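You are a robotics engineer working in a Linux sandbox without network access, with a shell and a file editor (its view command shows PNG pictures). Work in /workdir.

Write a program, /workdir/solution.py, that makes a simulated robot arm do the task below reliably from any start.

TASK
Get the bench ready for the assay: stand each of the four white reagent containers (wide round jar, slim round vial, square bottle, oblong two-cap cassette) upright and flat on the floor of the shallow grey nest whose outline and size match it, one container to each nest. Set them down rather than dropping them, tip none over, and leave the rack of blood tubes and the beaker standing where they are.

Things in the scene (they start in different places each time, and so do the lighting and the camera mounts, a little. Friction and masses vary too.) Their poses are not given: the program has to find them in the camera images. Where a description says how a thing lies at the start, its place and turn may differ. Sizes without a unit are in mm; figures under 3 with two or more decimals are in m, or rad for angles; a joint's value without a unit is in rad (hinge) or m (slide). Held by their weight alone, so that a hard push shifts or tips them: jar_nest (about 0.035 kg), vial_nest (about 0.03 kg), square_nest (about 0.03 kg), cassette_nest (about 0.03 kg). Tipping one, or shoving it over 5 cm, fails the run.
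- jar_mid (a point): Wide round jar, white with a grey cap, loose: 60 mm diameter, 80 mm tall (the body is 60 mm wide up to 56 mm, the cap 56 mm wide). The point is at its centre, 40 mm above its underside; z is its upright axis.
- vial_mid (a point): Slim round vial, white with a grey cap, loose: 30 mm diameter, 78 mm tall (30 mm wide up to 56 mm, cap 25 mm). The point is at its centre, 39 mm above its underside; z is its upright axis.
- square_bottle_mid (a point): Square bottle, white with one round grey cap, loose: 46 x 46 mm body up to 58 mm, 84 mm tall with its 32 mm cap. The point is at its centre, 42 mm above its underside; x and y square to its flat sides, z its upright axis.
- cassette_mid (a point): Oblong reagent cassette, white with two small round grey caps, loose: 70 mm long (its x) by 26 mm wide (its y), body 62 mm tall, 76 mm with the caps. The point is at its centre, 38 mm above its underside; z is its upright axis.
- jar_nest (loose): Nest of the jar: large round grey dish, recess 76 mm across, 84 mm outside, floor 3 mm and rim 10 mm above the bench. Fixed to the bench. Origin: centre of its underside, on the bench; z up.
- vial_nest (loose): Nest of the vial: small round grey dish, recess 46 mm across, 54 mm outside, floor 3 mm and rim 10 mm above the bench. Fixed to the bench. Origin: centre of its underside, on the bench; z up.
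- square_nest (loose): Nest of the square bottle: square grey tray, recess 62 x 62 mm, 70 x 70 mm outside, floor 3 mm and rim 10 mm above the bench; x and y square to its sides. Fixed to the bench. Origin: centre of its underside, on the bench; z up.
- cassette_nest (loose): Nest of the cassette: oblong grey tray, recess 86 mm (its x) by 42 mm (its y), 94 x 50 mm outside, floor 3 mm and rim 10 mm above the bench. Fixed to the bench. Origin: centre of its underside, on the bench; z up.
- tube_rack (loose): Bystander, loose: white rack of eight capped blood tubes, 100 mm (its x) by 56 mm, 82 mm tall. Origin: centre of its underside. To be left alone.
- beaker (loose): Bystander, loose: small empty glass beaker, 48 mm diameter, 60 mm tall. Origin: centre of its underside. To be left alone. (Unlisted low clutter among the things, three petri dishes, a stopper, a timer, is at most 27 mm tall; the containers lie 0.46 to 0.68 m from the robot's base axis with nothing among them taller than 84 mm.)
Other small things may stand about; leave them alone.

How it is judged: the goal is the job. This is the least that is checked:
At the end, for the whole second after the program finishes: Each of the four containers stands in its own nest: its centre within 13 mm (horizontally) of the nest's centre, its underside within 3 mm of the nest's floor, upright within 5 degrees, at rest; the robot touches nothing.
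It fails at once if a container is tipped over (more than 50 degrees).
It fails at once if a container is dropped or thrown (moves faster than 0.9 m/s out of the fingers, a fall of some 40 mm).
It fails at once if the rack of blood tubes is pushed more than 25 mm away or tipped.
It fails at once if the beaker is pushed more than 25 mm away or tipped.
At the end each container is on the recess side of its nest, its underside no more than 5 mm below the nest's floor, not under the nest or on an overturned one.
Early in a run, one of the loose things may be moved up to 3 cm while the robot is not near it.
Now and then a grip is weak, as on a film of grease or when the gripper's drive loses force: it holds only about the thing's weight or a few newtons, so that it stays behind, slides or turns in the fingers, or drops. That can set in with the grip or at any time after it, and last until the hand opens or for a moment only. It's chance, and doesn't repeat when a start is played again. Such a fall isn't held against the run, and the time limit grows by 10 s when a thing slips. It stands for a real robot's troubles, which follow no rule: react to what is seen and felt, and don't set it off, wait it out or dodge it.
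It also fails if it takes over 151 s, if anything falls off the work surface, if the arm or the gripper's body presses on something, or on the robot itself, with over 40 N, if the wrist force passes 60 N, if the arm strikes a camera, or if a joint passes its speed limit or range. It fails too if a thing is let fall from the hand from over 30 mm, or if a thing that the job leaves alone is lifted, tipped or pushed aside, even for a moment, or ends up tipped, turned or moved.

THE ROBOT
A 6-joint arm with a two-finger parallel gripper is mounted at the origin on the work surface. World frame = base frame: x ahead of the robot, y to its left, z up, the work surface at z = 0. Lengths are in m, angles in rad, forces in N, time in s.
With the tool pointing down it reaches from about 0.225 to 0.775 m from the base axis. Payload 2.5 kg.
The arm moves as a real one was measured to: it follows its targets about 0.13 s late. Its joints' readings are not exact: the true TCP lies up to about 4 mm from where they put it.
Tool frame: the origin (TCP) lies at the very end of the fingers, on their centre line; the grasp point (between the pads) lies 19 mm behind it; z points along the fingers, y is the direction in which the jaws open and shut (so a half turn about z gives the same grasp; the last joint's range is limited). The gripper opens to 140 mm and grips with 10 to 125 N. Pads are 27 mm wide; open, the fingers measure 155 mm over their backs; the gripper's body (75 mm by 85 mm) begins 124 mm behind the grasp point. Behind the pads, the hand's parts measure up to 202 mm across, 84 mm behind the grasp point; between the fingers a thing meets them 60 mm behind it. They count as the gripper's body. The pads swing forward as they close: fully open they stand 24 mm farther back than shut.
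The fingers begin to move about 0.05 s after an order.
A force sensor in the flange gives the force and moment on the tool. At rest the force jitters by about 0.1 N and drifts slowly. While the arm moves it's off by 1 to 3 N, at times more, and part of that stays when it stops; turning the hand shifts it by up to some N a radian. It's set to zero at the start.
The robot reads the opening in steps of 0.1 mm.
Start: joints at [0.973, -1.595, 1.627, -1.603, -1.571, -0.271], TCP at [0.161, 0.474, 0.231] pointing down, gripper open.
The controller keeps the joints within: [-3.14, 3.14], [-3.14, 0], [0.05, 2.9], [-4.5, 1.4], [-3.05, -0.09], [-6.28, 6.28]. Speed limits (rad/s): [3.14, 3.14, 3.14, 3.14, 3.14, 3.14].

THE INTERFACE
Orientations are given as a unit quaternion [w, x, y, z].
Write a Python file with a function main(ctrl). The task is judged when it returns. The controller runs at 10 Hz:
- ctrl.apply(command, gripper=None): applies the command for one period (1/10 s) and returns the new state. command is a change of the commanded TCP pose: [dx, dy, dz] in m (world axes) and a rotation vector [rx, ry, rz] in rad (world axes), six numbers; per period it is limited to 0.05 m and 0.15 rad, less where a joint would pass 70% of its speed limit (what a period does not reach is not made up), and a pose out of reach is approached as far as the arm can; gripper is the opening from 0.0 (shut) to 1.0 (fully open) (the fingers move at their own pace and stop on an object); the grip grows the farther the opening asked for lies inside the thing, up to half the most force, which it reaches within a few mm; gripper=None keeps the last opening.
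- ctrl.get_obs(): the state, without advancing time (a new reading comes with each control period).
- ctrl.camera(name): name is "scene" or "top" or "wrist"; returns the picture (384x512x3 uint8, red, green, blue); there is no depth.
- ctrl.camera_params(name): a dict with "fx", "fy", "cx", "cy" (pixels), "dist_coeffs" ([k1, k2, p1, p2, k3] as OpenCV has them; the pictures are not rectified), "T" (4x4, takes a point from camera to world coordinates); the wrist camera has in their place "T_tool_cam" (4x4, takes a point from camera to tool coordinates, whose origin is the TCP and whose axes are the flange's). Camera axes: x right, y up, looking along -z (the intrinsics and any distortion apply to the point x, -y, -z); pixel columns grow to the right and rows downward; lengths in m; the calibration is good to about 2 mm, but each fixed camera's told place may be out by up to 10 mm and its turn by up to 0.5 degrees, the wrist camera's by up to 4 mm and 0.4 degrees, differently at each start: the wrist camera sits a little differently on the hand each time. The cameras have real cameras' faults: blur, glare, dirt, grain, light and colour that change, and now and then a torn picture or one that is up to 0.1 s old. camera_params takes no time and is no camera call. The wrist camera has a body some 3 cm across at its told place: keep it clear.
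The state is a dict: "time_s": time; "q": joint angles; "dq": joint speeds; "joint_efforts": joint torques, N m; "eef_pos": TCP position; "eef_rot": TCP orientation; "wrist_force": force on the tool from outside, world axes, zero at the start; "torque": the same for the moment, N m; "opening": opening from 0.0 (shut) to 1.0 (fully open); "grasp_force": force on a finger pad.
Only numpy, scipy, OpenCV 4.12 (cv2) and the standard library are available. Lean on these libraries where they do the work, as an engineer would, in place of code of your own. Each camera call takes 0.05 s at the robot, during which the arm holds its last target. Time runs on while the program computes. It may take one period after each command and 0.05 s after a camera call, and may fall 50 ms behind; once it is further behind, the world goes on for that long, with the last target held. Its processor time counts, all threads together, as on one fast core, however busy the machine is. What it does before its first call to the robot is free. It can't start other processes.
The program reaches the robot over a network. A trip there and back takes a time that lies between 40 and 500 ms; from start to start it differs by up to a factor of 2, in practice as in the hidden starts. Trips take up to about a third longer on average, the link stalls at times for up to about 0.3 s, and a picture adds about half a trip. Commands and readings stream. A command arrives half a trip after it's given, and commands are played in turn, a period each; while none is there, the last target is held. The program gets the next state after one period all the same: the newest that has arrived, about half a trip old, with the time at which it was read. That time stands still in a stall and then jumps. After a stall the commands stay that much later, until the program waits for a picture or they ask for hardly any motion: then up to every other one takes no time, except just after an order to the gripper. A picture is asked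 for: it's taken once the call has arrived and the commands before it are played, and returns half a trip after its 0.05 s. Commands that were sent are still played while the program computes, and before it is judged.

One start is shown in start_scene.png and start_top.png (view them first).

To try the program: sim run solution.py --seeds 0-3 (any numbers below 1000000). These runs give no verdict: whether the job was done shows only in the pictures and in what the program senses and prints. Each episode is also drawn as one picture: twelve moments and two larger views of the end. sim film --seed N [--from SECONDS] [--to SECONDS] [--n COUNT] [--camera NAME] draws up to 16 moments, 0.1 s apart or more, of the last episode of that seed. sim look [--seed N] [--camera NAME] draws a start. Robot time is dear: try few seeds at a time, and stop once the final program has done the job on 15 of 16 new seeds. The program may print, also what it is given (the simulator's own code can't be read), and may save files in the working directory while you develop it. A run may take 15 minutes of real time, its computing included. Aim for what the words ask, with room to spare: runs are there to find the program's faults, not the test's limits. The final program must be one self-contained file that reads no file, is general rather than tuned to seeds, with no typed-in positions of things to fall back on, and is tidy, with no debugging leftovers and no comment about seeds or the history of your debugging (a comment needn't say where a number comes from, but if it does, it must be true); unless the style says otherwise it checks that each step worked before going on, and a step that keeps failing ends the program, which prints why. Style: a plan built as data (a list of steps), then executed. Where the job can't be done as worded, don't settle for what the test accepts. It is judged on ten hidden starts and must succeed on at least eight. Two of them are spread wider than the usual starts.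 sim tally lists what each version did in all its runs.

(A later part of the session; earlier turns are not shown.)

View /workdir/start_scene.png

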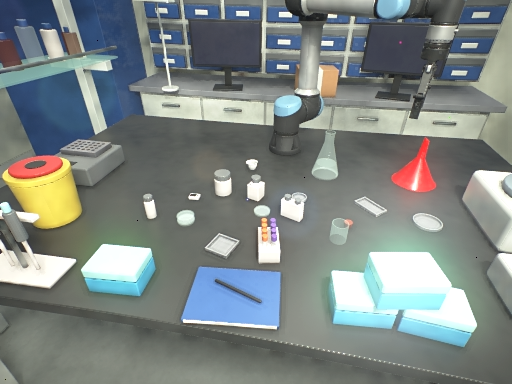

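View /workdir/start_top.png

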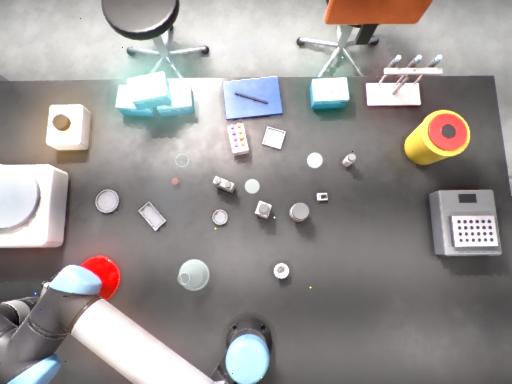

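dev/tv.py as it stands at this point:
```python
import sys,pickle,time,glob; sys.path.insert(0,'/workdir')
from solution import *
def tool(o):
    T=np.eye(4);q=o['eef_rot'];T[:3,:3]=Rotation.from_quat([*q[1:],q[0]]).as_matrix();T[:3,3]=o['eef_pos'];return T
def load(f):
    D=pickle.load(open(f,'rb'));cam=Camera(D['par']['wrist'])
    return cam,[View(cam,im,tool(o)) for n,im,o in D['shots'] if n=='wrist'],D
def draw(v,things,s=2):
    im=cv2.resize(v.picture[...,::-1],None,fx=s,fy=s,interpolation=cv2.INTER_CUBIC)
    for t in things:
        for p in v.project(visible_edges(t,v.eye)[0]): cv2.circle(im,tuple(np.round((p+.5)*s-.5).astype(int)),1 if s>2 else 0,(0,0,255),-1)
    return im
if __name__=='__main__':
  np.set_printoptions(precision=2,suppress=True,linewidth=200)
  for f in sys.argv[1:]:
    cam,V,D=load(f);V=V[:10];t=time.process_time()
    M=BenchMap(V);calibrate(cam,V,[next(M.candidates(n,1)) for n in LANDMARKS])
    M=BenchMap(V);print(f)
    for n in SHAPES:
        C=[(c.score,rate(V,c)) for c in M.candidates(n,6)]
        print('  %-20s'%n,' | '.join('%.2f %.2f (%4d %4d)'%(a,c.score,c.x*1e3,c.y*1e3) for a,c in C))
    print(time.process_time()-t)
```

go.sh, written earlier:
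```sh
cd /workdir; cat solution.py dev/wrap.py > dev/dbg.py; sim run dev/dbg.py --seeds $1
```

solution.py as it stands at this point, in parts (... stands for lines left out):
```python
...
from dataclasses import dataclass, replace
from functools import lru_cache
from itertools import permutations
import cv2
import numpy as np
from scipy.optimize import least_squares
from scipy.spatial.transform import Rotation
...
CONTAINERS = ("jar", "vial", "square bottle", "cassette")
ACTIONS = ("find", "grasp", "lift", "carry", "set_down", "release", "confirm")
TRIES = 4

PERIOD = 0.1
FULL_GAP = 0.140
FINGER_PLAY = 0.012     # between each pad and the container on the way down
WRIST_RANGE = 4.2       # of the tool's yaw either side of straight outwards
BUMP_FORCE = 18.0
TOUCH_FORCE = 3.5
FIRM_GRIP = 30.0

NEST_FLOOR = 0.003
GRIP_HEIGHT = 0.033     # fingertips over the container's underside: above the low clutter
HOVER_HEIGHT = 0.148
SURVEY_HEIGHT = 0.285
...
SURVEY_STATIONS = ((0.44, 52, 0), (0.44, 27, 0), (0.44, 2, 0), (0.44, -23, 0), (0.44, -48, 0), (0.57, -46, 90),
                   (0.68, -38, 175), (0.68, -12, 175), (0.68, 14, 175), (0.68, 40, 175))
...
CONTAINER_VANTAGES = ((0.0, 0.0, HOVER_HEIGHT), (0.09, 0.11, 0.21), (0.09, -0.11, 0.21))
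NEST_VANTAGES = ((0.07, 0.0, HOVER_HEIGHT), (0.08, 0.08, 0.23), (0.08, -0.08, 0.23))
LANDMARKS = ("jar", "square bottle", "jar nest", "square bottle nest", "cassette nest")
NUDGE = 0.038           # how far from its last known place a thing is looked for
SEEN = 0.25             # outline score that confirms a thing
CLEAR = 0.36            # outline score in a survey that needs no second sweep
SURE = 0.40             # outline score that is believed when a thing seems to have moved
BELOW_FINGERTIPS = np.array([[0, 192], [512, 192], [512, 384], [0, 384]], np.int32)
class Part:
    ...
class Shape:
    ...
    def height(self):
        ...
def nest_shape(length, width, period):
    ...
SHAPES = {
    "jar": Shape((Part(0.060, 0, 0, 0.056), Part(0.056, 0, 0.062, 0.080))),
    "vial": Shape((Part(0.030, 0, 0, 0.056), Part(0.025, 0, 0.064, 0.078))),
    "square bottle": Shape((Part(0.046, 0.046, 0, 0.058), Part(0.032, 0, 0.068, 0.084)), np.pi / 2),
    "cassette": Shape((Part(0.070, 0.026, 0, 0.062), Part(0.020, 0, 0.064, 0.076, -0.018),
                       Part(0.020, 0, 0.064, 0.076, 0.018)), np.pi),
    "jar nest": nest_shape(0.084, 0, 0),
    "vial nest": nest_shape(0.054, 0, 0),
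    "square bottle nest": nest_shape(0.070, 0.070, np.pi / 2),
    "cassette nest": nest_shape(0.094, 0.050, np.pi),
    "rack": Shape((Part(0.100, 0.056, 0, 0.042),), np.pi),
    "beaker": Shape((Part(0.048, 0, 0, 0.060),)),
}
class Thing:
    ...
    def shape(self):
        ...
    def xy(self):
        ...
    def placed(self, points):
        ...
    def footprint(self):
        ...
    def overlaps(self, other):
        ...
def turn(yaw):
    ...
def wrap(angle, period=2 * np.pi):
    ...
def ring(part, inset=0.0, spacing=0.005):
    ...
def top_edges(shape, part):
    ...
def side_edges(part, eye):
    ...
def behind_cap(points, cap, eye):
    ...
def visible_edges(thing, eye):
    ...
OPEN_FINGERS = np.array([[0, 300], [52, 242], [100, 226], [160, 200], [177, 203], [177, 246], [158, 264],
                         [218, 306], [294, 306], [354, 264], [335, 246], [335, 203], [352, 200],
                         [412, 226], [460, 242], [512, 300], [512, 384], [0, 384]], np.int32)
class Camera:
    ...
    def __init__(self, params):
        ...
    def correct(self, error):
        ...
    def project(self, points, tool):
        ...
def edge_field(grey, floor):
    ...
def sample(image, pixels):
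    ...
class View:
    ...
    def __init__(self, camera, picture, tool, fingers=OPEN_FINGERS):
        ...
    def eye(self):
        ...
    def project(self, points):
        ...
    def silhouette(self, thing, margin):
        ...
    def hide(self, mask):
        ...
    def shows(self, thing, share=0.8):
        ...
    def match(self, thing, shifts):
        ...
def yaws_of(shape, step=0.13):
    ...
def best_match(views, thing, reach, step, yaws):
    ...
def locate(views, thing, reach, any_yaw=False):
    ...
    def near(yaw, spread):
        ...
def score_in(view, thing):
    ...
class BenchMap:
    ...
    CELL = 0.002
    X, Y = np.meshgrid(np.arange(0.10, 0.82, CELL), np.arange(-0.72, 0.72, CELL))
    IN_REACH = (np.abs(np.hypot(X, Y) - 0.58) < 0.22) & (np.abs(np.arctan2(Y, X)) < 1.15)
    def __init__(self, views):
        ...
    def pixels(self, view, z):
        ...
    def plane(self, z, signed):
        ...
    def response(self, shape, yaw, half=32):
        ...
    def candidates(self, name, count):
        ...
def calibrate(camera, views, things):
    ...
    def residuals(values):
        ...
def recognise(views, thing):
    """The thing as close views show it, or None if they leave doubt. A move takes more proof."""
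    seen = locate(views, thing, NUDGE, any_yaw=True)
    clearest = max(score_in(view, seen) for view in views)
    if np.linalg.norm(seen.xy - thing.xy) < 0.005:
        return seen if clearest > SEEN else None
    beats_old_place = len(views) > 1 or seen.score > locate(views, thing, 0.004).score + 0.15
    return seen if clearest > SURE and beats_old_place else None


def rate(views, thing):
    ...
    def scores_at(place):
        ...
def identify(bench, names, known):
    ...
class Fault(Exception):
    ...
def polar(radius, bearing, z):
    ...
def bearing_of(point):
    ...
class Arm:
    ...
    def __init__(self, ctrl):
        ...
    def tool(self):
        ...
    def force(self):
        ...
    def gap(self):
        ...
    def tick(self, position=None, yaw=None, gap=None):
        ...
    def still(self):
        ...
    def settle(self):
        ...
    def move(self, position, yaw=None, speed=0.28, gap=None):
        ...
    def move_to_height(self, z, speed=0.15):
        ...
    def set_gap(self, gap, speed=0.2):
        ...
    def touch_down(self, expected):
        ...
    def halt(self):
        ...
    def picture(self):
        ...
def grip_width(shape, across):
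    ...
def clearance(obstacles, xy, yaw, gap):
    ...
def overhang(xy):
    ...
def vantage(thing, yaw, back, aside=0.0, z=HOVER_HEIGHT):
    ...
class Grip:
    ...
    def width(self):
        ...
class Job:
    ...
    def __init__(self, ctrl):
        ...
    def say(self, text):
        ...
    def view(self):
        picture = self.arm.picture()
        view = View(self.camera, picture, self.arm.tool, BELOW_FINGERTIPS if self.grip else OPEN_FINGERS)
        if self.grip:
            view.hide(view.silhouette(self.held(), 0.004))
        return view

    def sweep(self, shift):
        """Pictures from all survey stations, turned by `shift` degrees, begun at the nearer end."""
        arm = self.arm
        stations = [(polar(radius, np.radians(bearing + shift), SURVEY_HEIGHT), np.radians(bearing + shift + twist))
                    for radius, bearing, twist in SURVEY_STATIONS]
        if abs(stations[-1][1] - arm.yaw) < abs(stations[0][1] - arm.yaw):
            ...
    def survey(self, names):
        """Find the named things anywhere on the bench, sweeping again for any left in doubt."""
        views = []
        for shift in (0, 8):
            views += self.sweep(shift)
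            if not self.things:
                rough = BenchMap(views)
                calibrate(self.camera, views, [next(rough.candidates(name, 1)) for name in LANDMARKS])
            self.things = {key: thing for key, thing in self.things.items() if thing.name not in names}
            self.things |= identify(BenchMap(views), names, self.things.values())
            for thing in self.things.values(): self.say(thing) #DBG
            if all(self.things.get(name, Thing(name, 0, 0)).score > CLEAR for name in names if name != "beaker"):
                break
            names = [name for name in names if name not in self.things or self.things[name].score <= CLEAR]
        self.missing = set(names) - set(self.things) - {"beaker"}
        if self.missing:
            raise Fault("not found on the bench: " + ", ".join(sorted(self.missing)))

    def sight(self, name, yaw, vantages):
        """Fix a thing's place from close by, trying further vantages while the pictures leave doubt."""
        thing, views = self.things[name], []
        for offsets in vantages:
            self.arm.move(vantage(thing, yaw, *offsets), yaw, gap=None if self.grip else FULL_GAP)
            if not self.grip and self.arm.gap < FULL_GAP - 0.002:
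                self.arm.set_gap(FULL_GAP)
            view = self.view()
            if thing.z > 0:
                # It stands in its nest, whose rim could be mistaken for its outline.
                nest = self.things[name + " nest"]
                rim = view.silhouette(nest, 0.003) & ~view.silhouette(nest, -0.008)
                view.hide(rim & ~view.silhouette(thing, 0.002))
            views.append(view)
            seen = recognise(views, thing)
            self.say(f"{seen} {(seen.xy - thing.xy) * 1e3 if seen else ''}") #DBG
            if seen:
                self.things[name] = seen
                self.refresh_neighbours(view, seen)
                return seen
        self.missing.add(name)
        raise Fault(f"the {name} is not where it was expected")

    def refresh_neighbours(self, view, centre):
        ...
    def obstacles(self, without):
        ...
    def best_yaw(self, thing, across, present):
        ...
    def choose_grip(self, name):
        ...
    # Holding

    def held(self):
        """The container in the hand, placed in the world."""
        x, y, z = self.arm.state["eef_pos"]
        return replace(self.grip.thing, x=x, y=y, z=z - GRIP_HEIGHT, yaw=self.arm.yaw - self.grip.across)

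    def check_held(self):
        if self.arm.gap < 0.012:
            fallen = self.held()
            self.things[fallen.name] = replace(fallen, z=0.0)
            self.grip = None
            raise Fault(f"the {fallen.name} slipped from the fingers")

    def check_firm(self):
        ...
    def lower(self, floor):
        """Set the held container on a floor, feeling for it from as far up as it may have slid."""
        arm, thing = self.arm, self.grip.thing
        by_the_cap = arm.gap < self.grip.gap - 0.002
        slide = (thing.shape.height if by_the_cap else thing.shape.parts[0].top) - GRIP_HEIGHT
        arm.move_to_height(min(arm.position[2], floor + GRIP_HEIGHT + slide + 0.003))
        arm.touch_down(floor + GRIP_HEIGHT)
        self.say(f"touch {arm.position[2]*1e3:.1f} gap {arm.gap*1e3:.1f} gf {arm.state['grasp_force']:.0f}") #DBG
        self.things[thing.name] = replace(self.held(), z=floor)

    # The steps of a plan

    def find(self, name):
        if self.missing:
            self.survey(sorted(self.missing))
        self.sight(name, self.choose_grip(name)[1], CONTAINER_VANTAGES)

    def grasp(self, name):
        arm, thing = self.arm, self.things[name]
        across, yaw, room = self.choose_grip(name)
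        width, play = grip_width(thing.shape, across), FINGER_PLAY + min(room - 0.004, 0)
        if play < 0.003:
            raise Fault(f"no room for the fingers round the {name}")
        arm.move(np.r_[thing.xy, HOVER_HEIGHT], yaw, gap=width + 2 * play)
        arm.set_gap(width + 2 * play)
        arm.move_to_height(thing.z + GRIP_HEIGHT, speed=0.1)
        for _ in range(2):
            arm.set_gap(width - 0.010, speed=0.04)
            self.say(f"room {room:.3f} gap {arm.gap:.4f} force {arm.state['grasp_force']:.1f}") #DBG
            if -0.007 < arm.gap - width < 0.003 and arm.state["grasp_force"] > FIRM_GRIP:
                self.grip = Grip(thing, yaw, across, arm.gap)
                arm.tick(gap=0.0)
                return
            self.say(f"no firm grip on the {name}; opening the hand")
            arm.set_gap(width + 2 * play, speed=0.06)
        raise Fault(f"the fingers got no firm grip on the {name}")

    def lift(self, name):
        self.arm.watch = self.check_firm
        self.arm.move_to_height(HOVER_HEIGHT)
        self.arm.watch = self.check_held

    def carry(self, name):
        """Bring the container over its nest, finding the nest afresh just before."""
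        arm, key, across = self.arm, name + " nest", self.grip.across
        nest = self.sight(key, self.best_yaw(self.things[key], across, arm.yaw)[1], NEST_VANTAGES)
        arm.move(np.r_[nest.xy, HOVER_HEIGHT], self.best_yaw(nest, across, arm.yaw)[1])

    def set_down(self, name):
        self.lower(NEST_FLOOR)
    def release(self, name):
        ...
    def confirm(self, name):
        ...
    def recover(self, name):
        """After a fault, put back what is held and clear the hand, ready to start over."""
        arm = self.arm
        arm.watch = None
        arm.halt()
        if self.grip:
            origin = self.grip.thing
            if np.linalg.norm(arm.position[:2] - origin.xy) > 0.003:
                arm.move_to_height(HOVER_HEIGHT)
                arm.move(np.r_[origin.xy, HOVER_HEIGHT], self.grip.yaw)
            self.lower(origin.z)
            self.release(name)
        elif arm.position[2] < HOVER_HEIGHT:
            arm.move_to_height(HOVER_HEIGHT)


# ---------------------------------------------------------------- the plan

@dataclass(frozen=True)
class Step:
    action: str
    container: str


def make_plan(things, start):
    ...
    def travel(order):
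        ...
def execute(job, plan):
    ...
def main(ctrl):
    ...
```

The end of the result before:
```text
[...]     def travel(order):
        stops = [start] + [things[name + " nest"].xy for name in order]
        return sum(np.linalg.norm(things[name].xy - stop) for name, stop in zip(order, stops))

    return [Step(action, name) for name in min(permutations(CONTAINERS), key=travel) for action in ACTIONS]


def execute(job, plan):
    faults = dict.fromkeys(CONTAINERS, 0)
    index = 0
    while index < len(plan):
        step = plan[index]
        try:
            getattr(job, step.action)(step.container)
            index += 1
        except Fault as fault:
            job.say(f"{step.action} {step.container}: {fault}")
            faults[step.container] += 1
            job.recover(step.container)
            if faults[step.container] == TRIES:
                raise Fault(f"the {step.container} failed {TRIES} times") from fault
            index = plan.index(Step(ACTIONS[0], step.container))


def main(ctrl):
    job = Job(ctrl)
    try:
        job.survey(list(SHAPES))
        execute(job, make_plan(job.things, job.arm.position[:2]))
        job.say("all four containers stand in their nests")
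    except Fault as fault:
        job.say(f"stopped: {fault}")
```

```bash
cd /workdir; python3 - <<'E'
s=open('solution.py').read()
def rep(a,b):
    global s
    assert a in s,a
    s=s.replace(a,b)
a=s.index("    def check_held");b=s.index("    def lower")
s=s[:a]+'''    @property
    def by_the_cap(self):
        return self.arm.gap < self.grip.gap - 0.002

    def check_held(self):
        if self.arm.gap < 0.012:
            fallen = self.held()
            self.things[fallen.name] = replace(fallen, z=0.0)
            self.arm.watch = self.grip = None
            raise Fault(f"the {fallen.name} slipped from the fingers")

    def check_body_held(self):
        self.check_held()
        if self.by_the_cap:
            raise Fault("the container has slid down in the fingers")

    def check_firm(self):
        self.check_body_held()
        if self.arm.state["grasp_force"] < FIRM_GRIP:
            raise Fault("the grip is weak")

'''+s[b:]
rep('''        by_the_cap = arm.gap < self.grip.gap - 0.002
        slide = (thing.shape.height if by_the_cap else thing.shape.parts[0].top) - GRIP_HEIGHT
        arm.move_to_height(min(arm.position[2], floor + GRIP_HEIGHT + slide + 0.003))
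''','''        longest_hang = thing.shape.height if self.by_the_cap else thing.shape.parts[0].top
        arm.move_to_height(min(arm.position[2], floor + longest_hang + 0.003))
''')
rep('''        self.things[thing.name] = replace(self.held(), z=floor)
''','''        self.things[thing.name] = replace(self.held(), z=floor)

    def put_back(self, name):
        arm, origin = self.arm, self.grip.thing
        self.check_held()
        arm.watch = self.check_held
        if np.linalg.norm(arm.position[:2] - origin.xy) > 0.003:
            height = HOVER_HEIGHT + (0.03 if self.by_the_cap else 0)
            arm.move_to_height(height)
            arm.move(np.r_[origin.xy, height], self.grip.yaw)
        self.lower(origin.z)
        self.release(name)
''')
rep('''        self.arm.watch = self.check_held

    def carry''','''        self.arm.watch = self.check_body_held

    def carry''')
rep('''        arm.move(np.r_[nest.xy, HOVER_HEIGHT], self.best_yaw(nest, across, arm.yaw)[1])

    def set_down(self, name):
''','''        _, yaw, room = self.best_yaw(nest, across, arm.yaw)
        if room < LEAST_ROOM:
            raise Fault(f"no room for the fingers at the {key}")
        arm.move(np.r_[nest.xy, HOVER_HEIGHT], yaw)

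    def set_down(self, name):
        self.arm.watch = self.check_held
''')
rep('''        width, play = grip_width(thing.shape, across), FINGER_PLAY + min(room - 0.004, 0)
        if play < 0.003:
            raise Fault(f"no room for the fingers round the {name}")
''','''        if room < LEAST_ROOM:
            raise Fault(f"no room for the fingers round the {name}")
        width, play = grip_width(thing.shape, across), np.clip(FINGER_PLAY + room - 0.004, 0.005, FINGER_PLAY)
''')
a=s.index("        if self.grip:\n            origin");b=s.index("\n\n# ---------------------------------------------------------------- the plan")
s=s[:a]+'''        if self.grip:
            try:
                self.put_back(name)
            except Fault as fault:
                if self.grip or arm.gap > 0.012:
                    raise
                self.say(fault)
        if arm.position[2] < HOVER_HEIGHT:
            arm.move_to_height(HOVER_HEIGHT)
'''+s[b:]
rep("WRIST_RANGE =","LEAST_ROOM = -0.013     # the fingers' footprint includes play and a margin, most of which can be given up\nWRIST_RANGE =")
rep("BUMP_FORCE = 18.0","BUMP_FORCE = 25.0");rep("TOUCH_FORCE = 3.5","TOUCH_FORCE = 6.0")
rep('''            if thing.z > 0:
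                # It stands in its nest, whose rim could be mistaken for its outline.
                nest = self.things[name + " nest"]
''','''            nest = self.things.get(name + " nest")
            if nest and np.linalg.norm(thing.xy - nest.xy) < 0.015:
                # It stands in its nest, whose rim could be mistaken for its outline.
''')
rep('''            if all(self.things.get(name, Thing(name, 0, 0)).score > CLEAR for name in names if name != "beaker"):
                break
            names = [name for name in names if name not in self.things or self.things[name].score <= CLEAR]
''','''            names = [name for name in names if name not in self.things or self.things[name].score < CLEAR]
            if set(names) <= {"beaker"}:
                break
''')
open('solution.py','w').write(s)
E
cat > dev/fp.py <<'E'
import sys;sys.path.insert(0,'dev')
from tv import *
noise=[];fp={n:[] for n in CONTAINERS}
for f in glob.glob('dev/runs/*.pkl'):
  c,V,D=load(f);c.mount=D['mount'];T={k:Thing(*t) for k,t in D['things'].items()}
  r=None
  for o,(cm,g) in zip(D['log'],D['cmd']):
    if -.00125<cm[2]<-.0003 and .044<o['eef_pos'][2]<.07 and o['grasp_force']>30:
        r=o['wrist_force'][2] if r is None else r;noise.append(o['wrist_force'][2]-r)
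    elif o['eef_pos'][2]>.1: r=None
  for n in CONTAINERS:
    if n+' nest' not in T: continue
    ne=T[n+' nest'];t=Thing(n,ne.x,ne.y,ne.yaw,.003)
    c,V,D=load(f);c.mount=D['mount']
    for v in V[:10]:
      if v.shows(t) and np.linalg.norm(v.eye[:2]-t.xy)<.2:
        v.hide(v.silhouette(ne,.003)&~v.silhouette(ne,-.008)&~v.silhouette(t,.002));b=locate([v],t,NUDGE,True)
        fp[n].append(round(b.score,2) if np.linalg.norm(b.xy-t.xy)<.005 else 0)
print('creep force noise',np.percentile(noise,[1,50,99,100]))
for n in fp: print('empty nest taken for',n,len(fp[n]),sorted(fp[n])[-6:])
E
python3 dev/fp.py
```

```text
creep force noise [-1.26117043 -0.0421264   1.22724578  1.81282865]
empty nest taken for jar 33 [0, 0, 0, 0, 0.34, 0.48]
empty nest taken for vial 35 [0, 0, 0, 0.17, 0.18, 0.32]
empty nest taken for square bottle 34 [0, 0, 0, 0, 0.18, 0.45]
empty nest taken for cassette 30 [0, 0, 0.16, 0.26, 0.27, 0.34]
```

```bash
cd /workdir; python3 - <<'E'
s=open('solution.py').read()
s=s.replace("return seen if clearest > SEEN else None","return seen if clearest > (SEEN if len(views) == 1 else 0.8 * SEEN) else None")
open('solution.py','w').write(s)
E
cat > dev/brief.sh <<'E'
grep -v "z0 s0\.[5-9].)$" /tmp/out | grep -v "s0\.[4-9].) \[ *-\?[0-2]\.[0-9]* *-\?[0-2]\.[0-9]* *\]" | grep -v -e picture -e "touch 3[67]" -e "room 0.0[3-9].*force 6" -e "room 0.[1-9].*force 6" -e "nest, [012]\." -e printed
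E
sh dev/go.sh 30-35 > /tmp/out; sh dev/brief.sh
```

```text
seed 30: ran (95.18 s, 9.55 s of it while the program computed)
  peaks (forces smoothed over 0.04 s; joint_speed as a share of its limit): {'wrist_N': 22.08, 'joint_speed': 0.41}
      17.2 s  cassette(606.5 262.0 174deg z0 s0.48)
      17.2 s  square bottle(427.0 117.0 82deg z0 s0.48)
      17.2 s  beaker(703.0 203.0 0deg z0 s0.48)
      17.2 s  beaker(576.5 -279.0 0deg z0 s0.30)
      93.9 s  vial(525.3 -455.8 0deg z3 s0.29) [-0.5 -0.5]
      93.9 s  all four containers stand in their nests
    dev/runs/r8279.pkl
seed 31: ran (97.72 s, 10.15 s of it while the program computed)
  peaks (forces smoothed over 0.04 s; joint_speed as a share of its limit): {'wrist_N': 18.76, 'joint_speed': 0.41}
      17.7 s  beaker(636.5 -194.0 0deg z0 s0.43)
      17.7 s  beaker(415.0 -60.0 0deg z0 s0.29)
      63.0 s  moved beaker(636.5 -194.0 0deg z0 s0.43) beaker(626.5 -220.0 0deg z0 s0.46)
      88.3 s  moved beaker(415.0 -60.0 0deg z0 s0.29) beaker(434.5 -63.0 0deg z0 s0.49)
      96.3 s  all four containers stand in their nests
    dev/runs/r2362.pkl
seed 32: ran (100.58 s, 9.77 s of it while the program computed)
  peaks (forces smoothed over 0.04 s; joint_speed as a share of its limit): {'wrist_N': 21.82, 'joint_speed': 0.44}
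      18.4 s  beaker(602.0 -237.5 0deg z0 s0.33)
      67.8 s  moved beaker(584.0 -244.5 0deg z0 s0.51) beaker(605.0 -221.5 0deg z0 s0.49)
       SLIP? t72.9 z148 gap 29.8 gf 5.2
       SLIP? t73.0 z148 gap 26.0 gf 66.1
      78.3 s  touch 40.0 gap 26.0 gf 68
      99.2 s  all four containers stand in their nests
    dev/runs/re370.pkl
seed 33: ran (94.8 s, 9.91 s of it while the program computed)
  peaks (forces smoothed over 0.04 s; joint_speed as a share of its limit): {'wrist_N': 19.18, 'joint_speed': 0.41}
      50.2 s  room 0.024 gap 0.0437 force 62.4
       SLIP? t87.3 z148 gap 56.2 gf 62.8
      91.0 s  touch 39.0 gap 56.2 gf 64
      93.4 s  all four containers stand in their nests
    dev/runs/r5b91.pkl
seed 34: ran (98.31 s, 9.38 s of it while the program computed)
  peaks (forces smoothed over 0.04 s; joint_speed as a share of its limit): {'wrist_N': 22.9, 'joint_speed': 0.41}
      18.3 s  beaker(613.5 -259.0 0deg z0 s0.29)
      37.4 s  moved beaker(613.5 -259.0 0deg z0 s0.29) beaker(603.5 -270.0 0deg z0 s0.49)
      84.8 s  room 0.031 gap 0.0282 force 28.0
      84.8 s  no firm grip on the vial; opening the hand
      97.0 s  vial(388.8 -178.3 0deg z3 s0.39) [ 2. -1.]
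      97.0 s  all four containers stand in their nests
    dev/runs/r98a1.pkl
seed 35: ran (103.72 s, 9.4 s of it while the program computed)
  peaks (forces smoothed over 0.04 s; joint_speed as a share of its limit): {'wrist_N': 19.38, 'joint_speed': 0.44}
      18.5 s  square bottle nest(595.5 -387.0 79deg z0 s0.49)
      18.5 s  vial(356.5 260.5 0deg z0 s0.46)
      18.5 s  cassette(670.0 -47.5 176deg z0 s0.44)
      18.5 s  beaker(612.5 -290.5 0deg z0 s0.25)
      38.7 s  moved beaker(612.5 -290.5 0deg z0 s0.25) beaker(612.0 -300.5 0deg z0 s0.40)
      47.5 s  square bottle(594.4 -386.9 77deg z3 s0.39) [0. 1.]
      67.2 s  cassette(670.0 -49.0 176deg z0 s0.34) [ 0.  -1.5]
      71.0 s  room 0.015 gap 0.0238 force 61.7
      85.4 s  vial(356.0 260.5 0deg z0 s0.34) [-0.5  0. ]
     100.9 s  None 
     102.3 s  vial(588.0 -190.8 0deg z3 s0.24) [0.5 0.5]
     102.3 s  all four containers stand in their nests
    dev/runs/rb05b.pkl
6 run
```

```bash
cd /workdir; cat > dev/ends.py <<'E'
import sys,re,cv2,numpy as np
F=re.findall(r'picture: (\S+)',open('/tmp/out').read())
I=[]
for f in F:
    im=cv2.imread(f);a=im[675:1025,:600];b=cv2.resize(im[785:1018,690:1090],(600,350),interpolation=cv2.INTER_CUBIC);c=cv2.resize(im[525:625,950:1170],(600,350),interpolation=cv2.INTER_CUBIC)
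    r=np.hstack([a,b,c]);cv2.putText(r,f.split('_')[-1],(5,25),0,.8,(0,0,255),2);I.append(r)
for k in range(0,len(I),4): cv2.imwrite('e%d.png'%(k//4),np.vstack(I[k:k+4]))
E
python3 dev/ends.py
cat > dev/marg.py <<'E'
import sys;sys.path.insert(0,'dev')
from tv import *
for f in sys.argv[1:]:
    c,V,D=load(f);c.mount=D['mount'];V=[v for v,s in zip(V,D['shots']) if s[2]['time_s']<20];M=BenchMap(V);F=identify(M,list(SHAPES),[]);o=[]
    for n in list(SHAPES)[:-1]:
        C=[rate(V,x) for x in M.candidates(n,5)];k=[i for i,x in enumerate(C) if x.overlaps(F[n])][0]
        alt=[x.score for x in C if not any(x.overlaps(t) for t in F.values() if t.name!='beaker')]
        o.append('%s %.2f/%.2f#%d'%(n[:3]+'N'*('nest' in n),F[n].score,max(alt,default=0),k))
    print(f[-9:],' '.join(o))
E
grep -o "dev/runs/.*" /tmp/out | xargs -P4 -n1 python3 dev/marg.py
```

View /workdir/e0.png

View /workdir/e1.png

```text
re370.pkl jar 0.62/0.18#0 via 0.63/0.00#0 squ 0.59/0.17#0 cas 0.55/0.27#0 jarN 0.59/-0.03#0 viaN 0.61/0.31#0 squN 0.57/0.00#0 casN 0.62/0.00#0 rac 0.68/0.24#0
r5b91.pkl jar 0.57/0.18#0 via 0.61/0.00#0 squ 0.56/0.21#0 cas 0.55/0.13#0 jarN 0.58/0.00#0 viaN 0.61/0.32#0 squN 0.60/0.00#0 casN 0.58/0.00#0 rac 0.55/0.14#0
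r2362.pkl jar 0.57/0.17#0 via 0.62/0.18#0 squ 0.58/0.21#0 cas 0.54/0.18#0 jarN 0.63/-0.03#0 viaN 0.63/0.30#0 squN 0.61/0.00#0 casN 0.63/0.00#0 rac 0.64/0.00#0
r8279.pkl jar 0.51/0.00#0 via 0.56/0.00#0 squ 0.48/0.15#0 cas 0.48/0.00#0 jarN 0.56/-0.04#0 viaN 0.52/0.24#0 squN 0.54/0.00#0 casN 0.58/0.00#0 rac 0.61/0.23#0
rb05b.pkl jar 0.52/0.21#0 via 0.46/0.22#0 squ 0.55/0.20#1 cas 0.44/0.00#0 jarN 0.52/0.00#0 viaN 0.53/0.30#0 squN 0.49/0.00#0 casN 0.53/0.00#0 rac 0.52/0.00#0
r98a1.pkl jar 0.57/0.17#0 via 0.55/0.25#0 squ 0.58/0.18#0 cas 0.54/0.00#0 jarN 0.62/-0.01#0 viaN 0.57/0.35#0 squN 0.60/0.00#0 casN 0.61/0.00#0 rac 0.57/0.15#0
```

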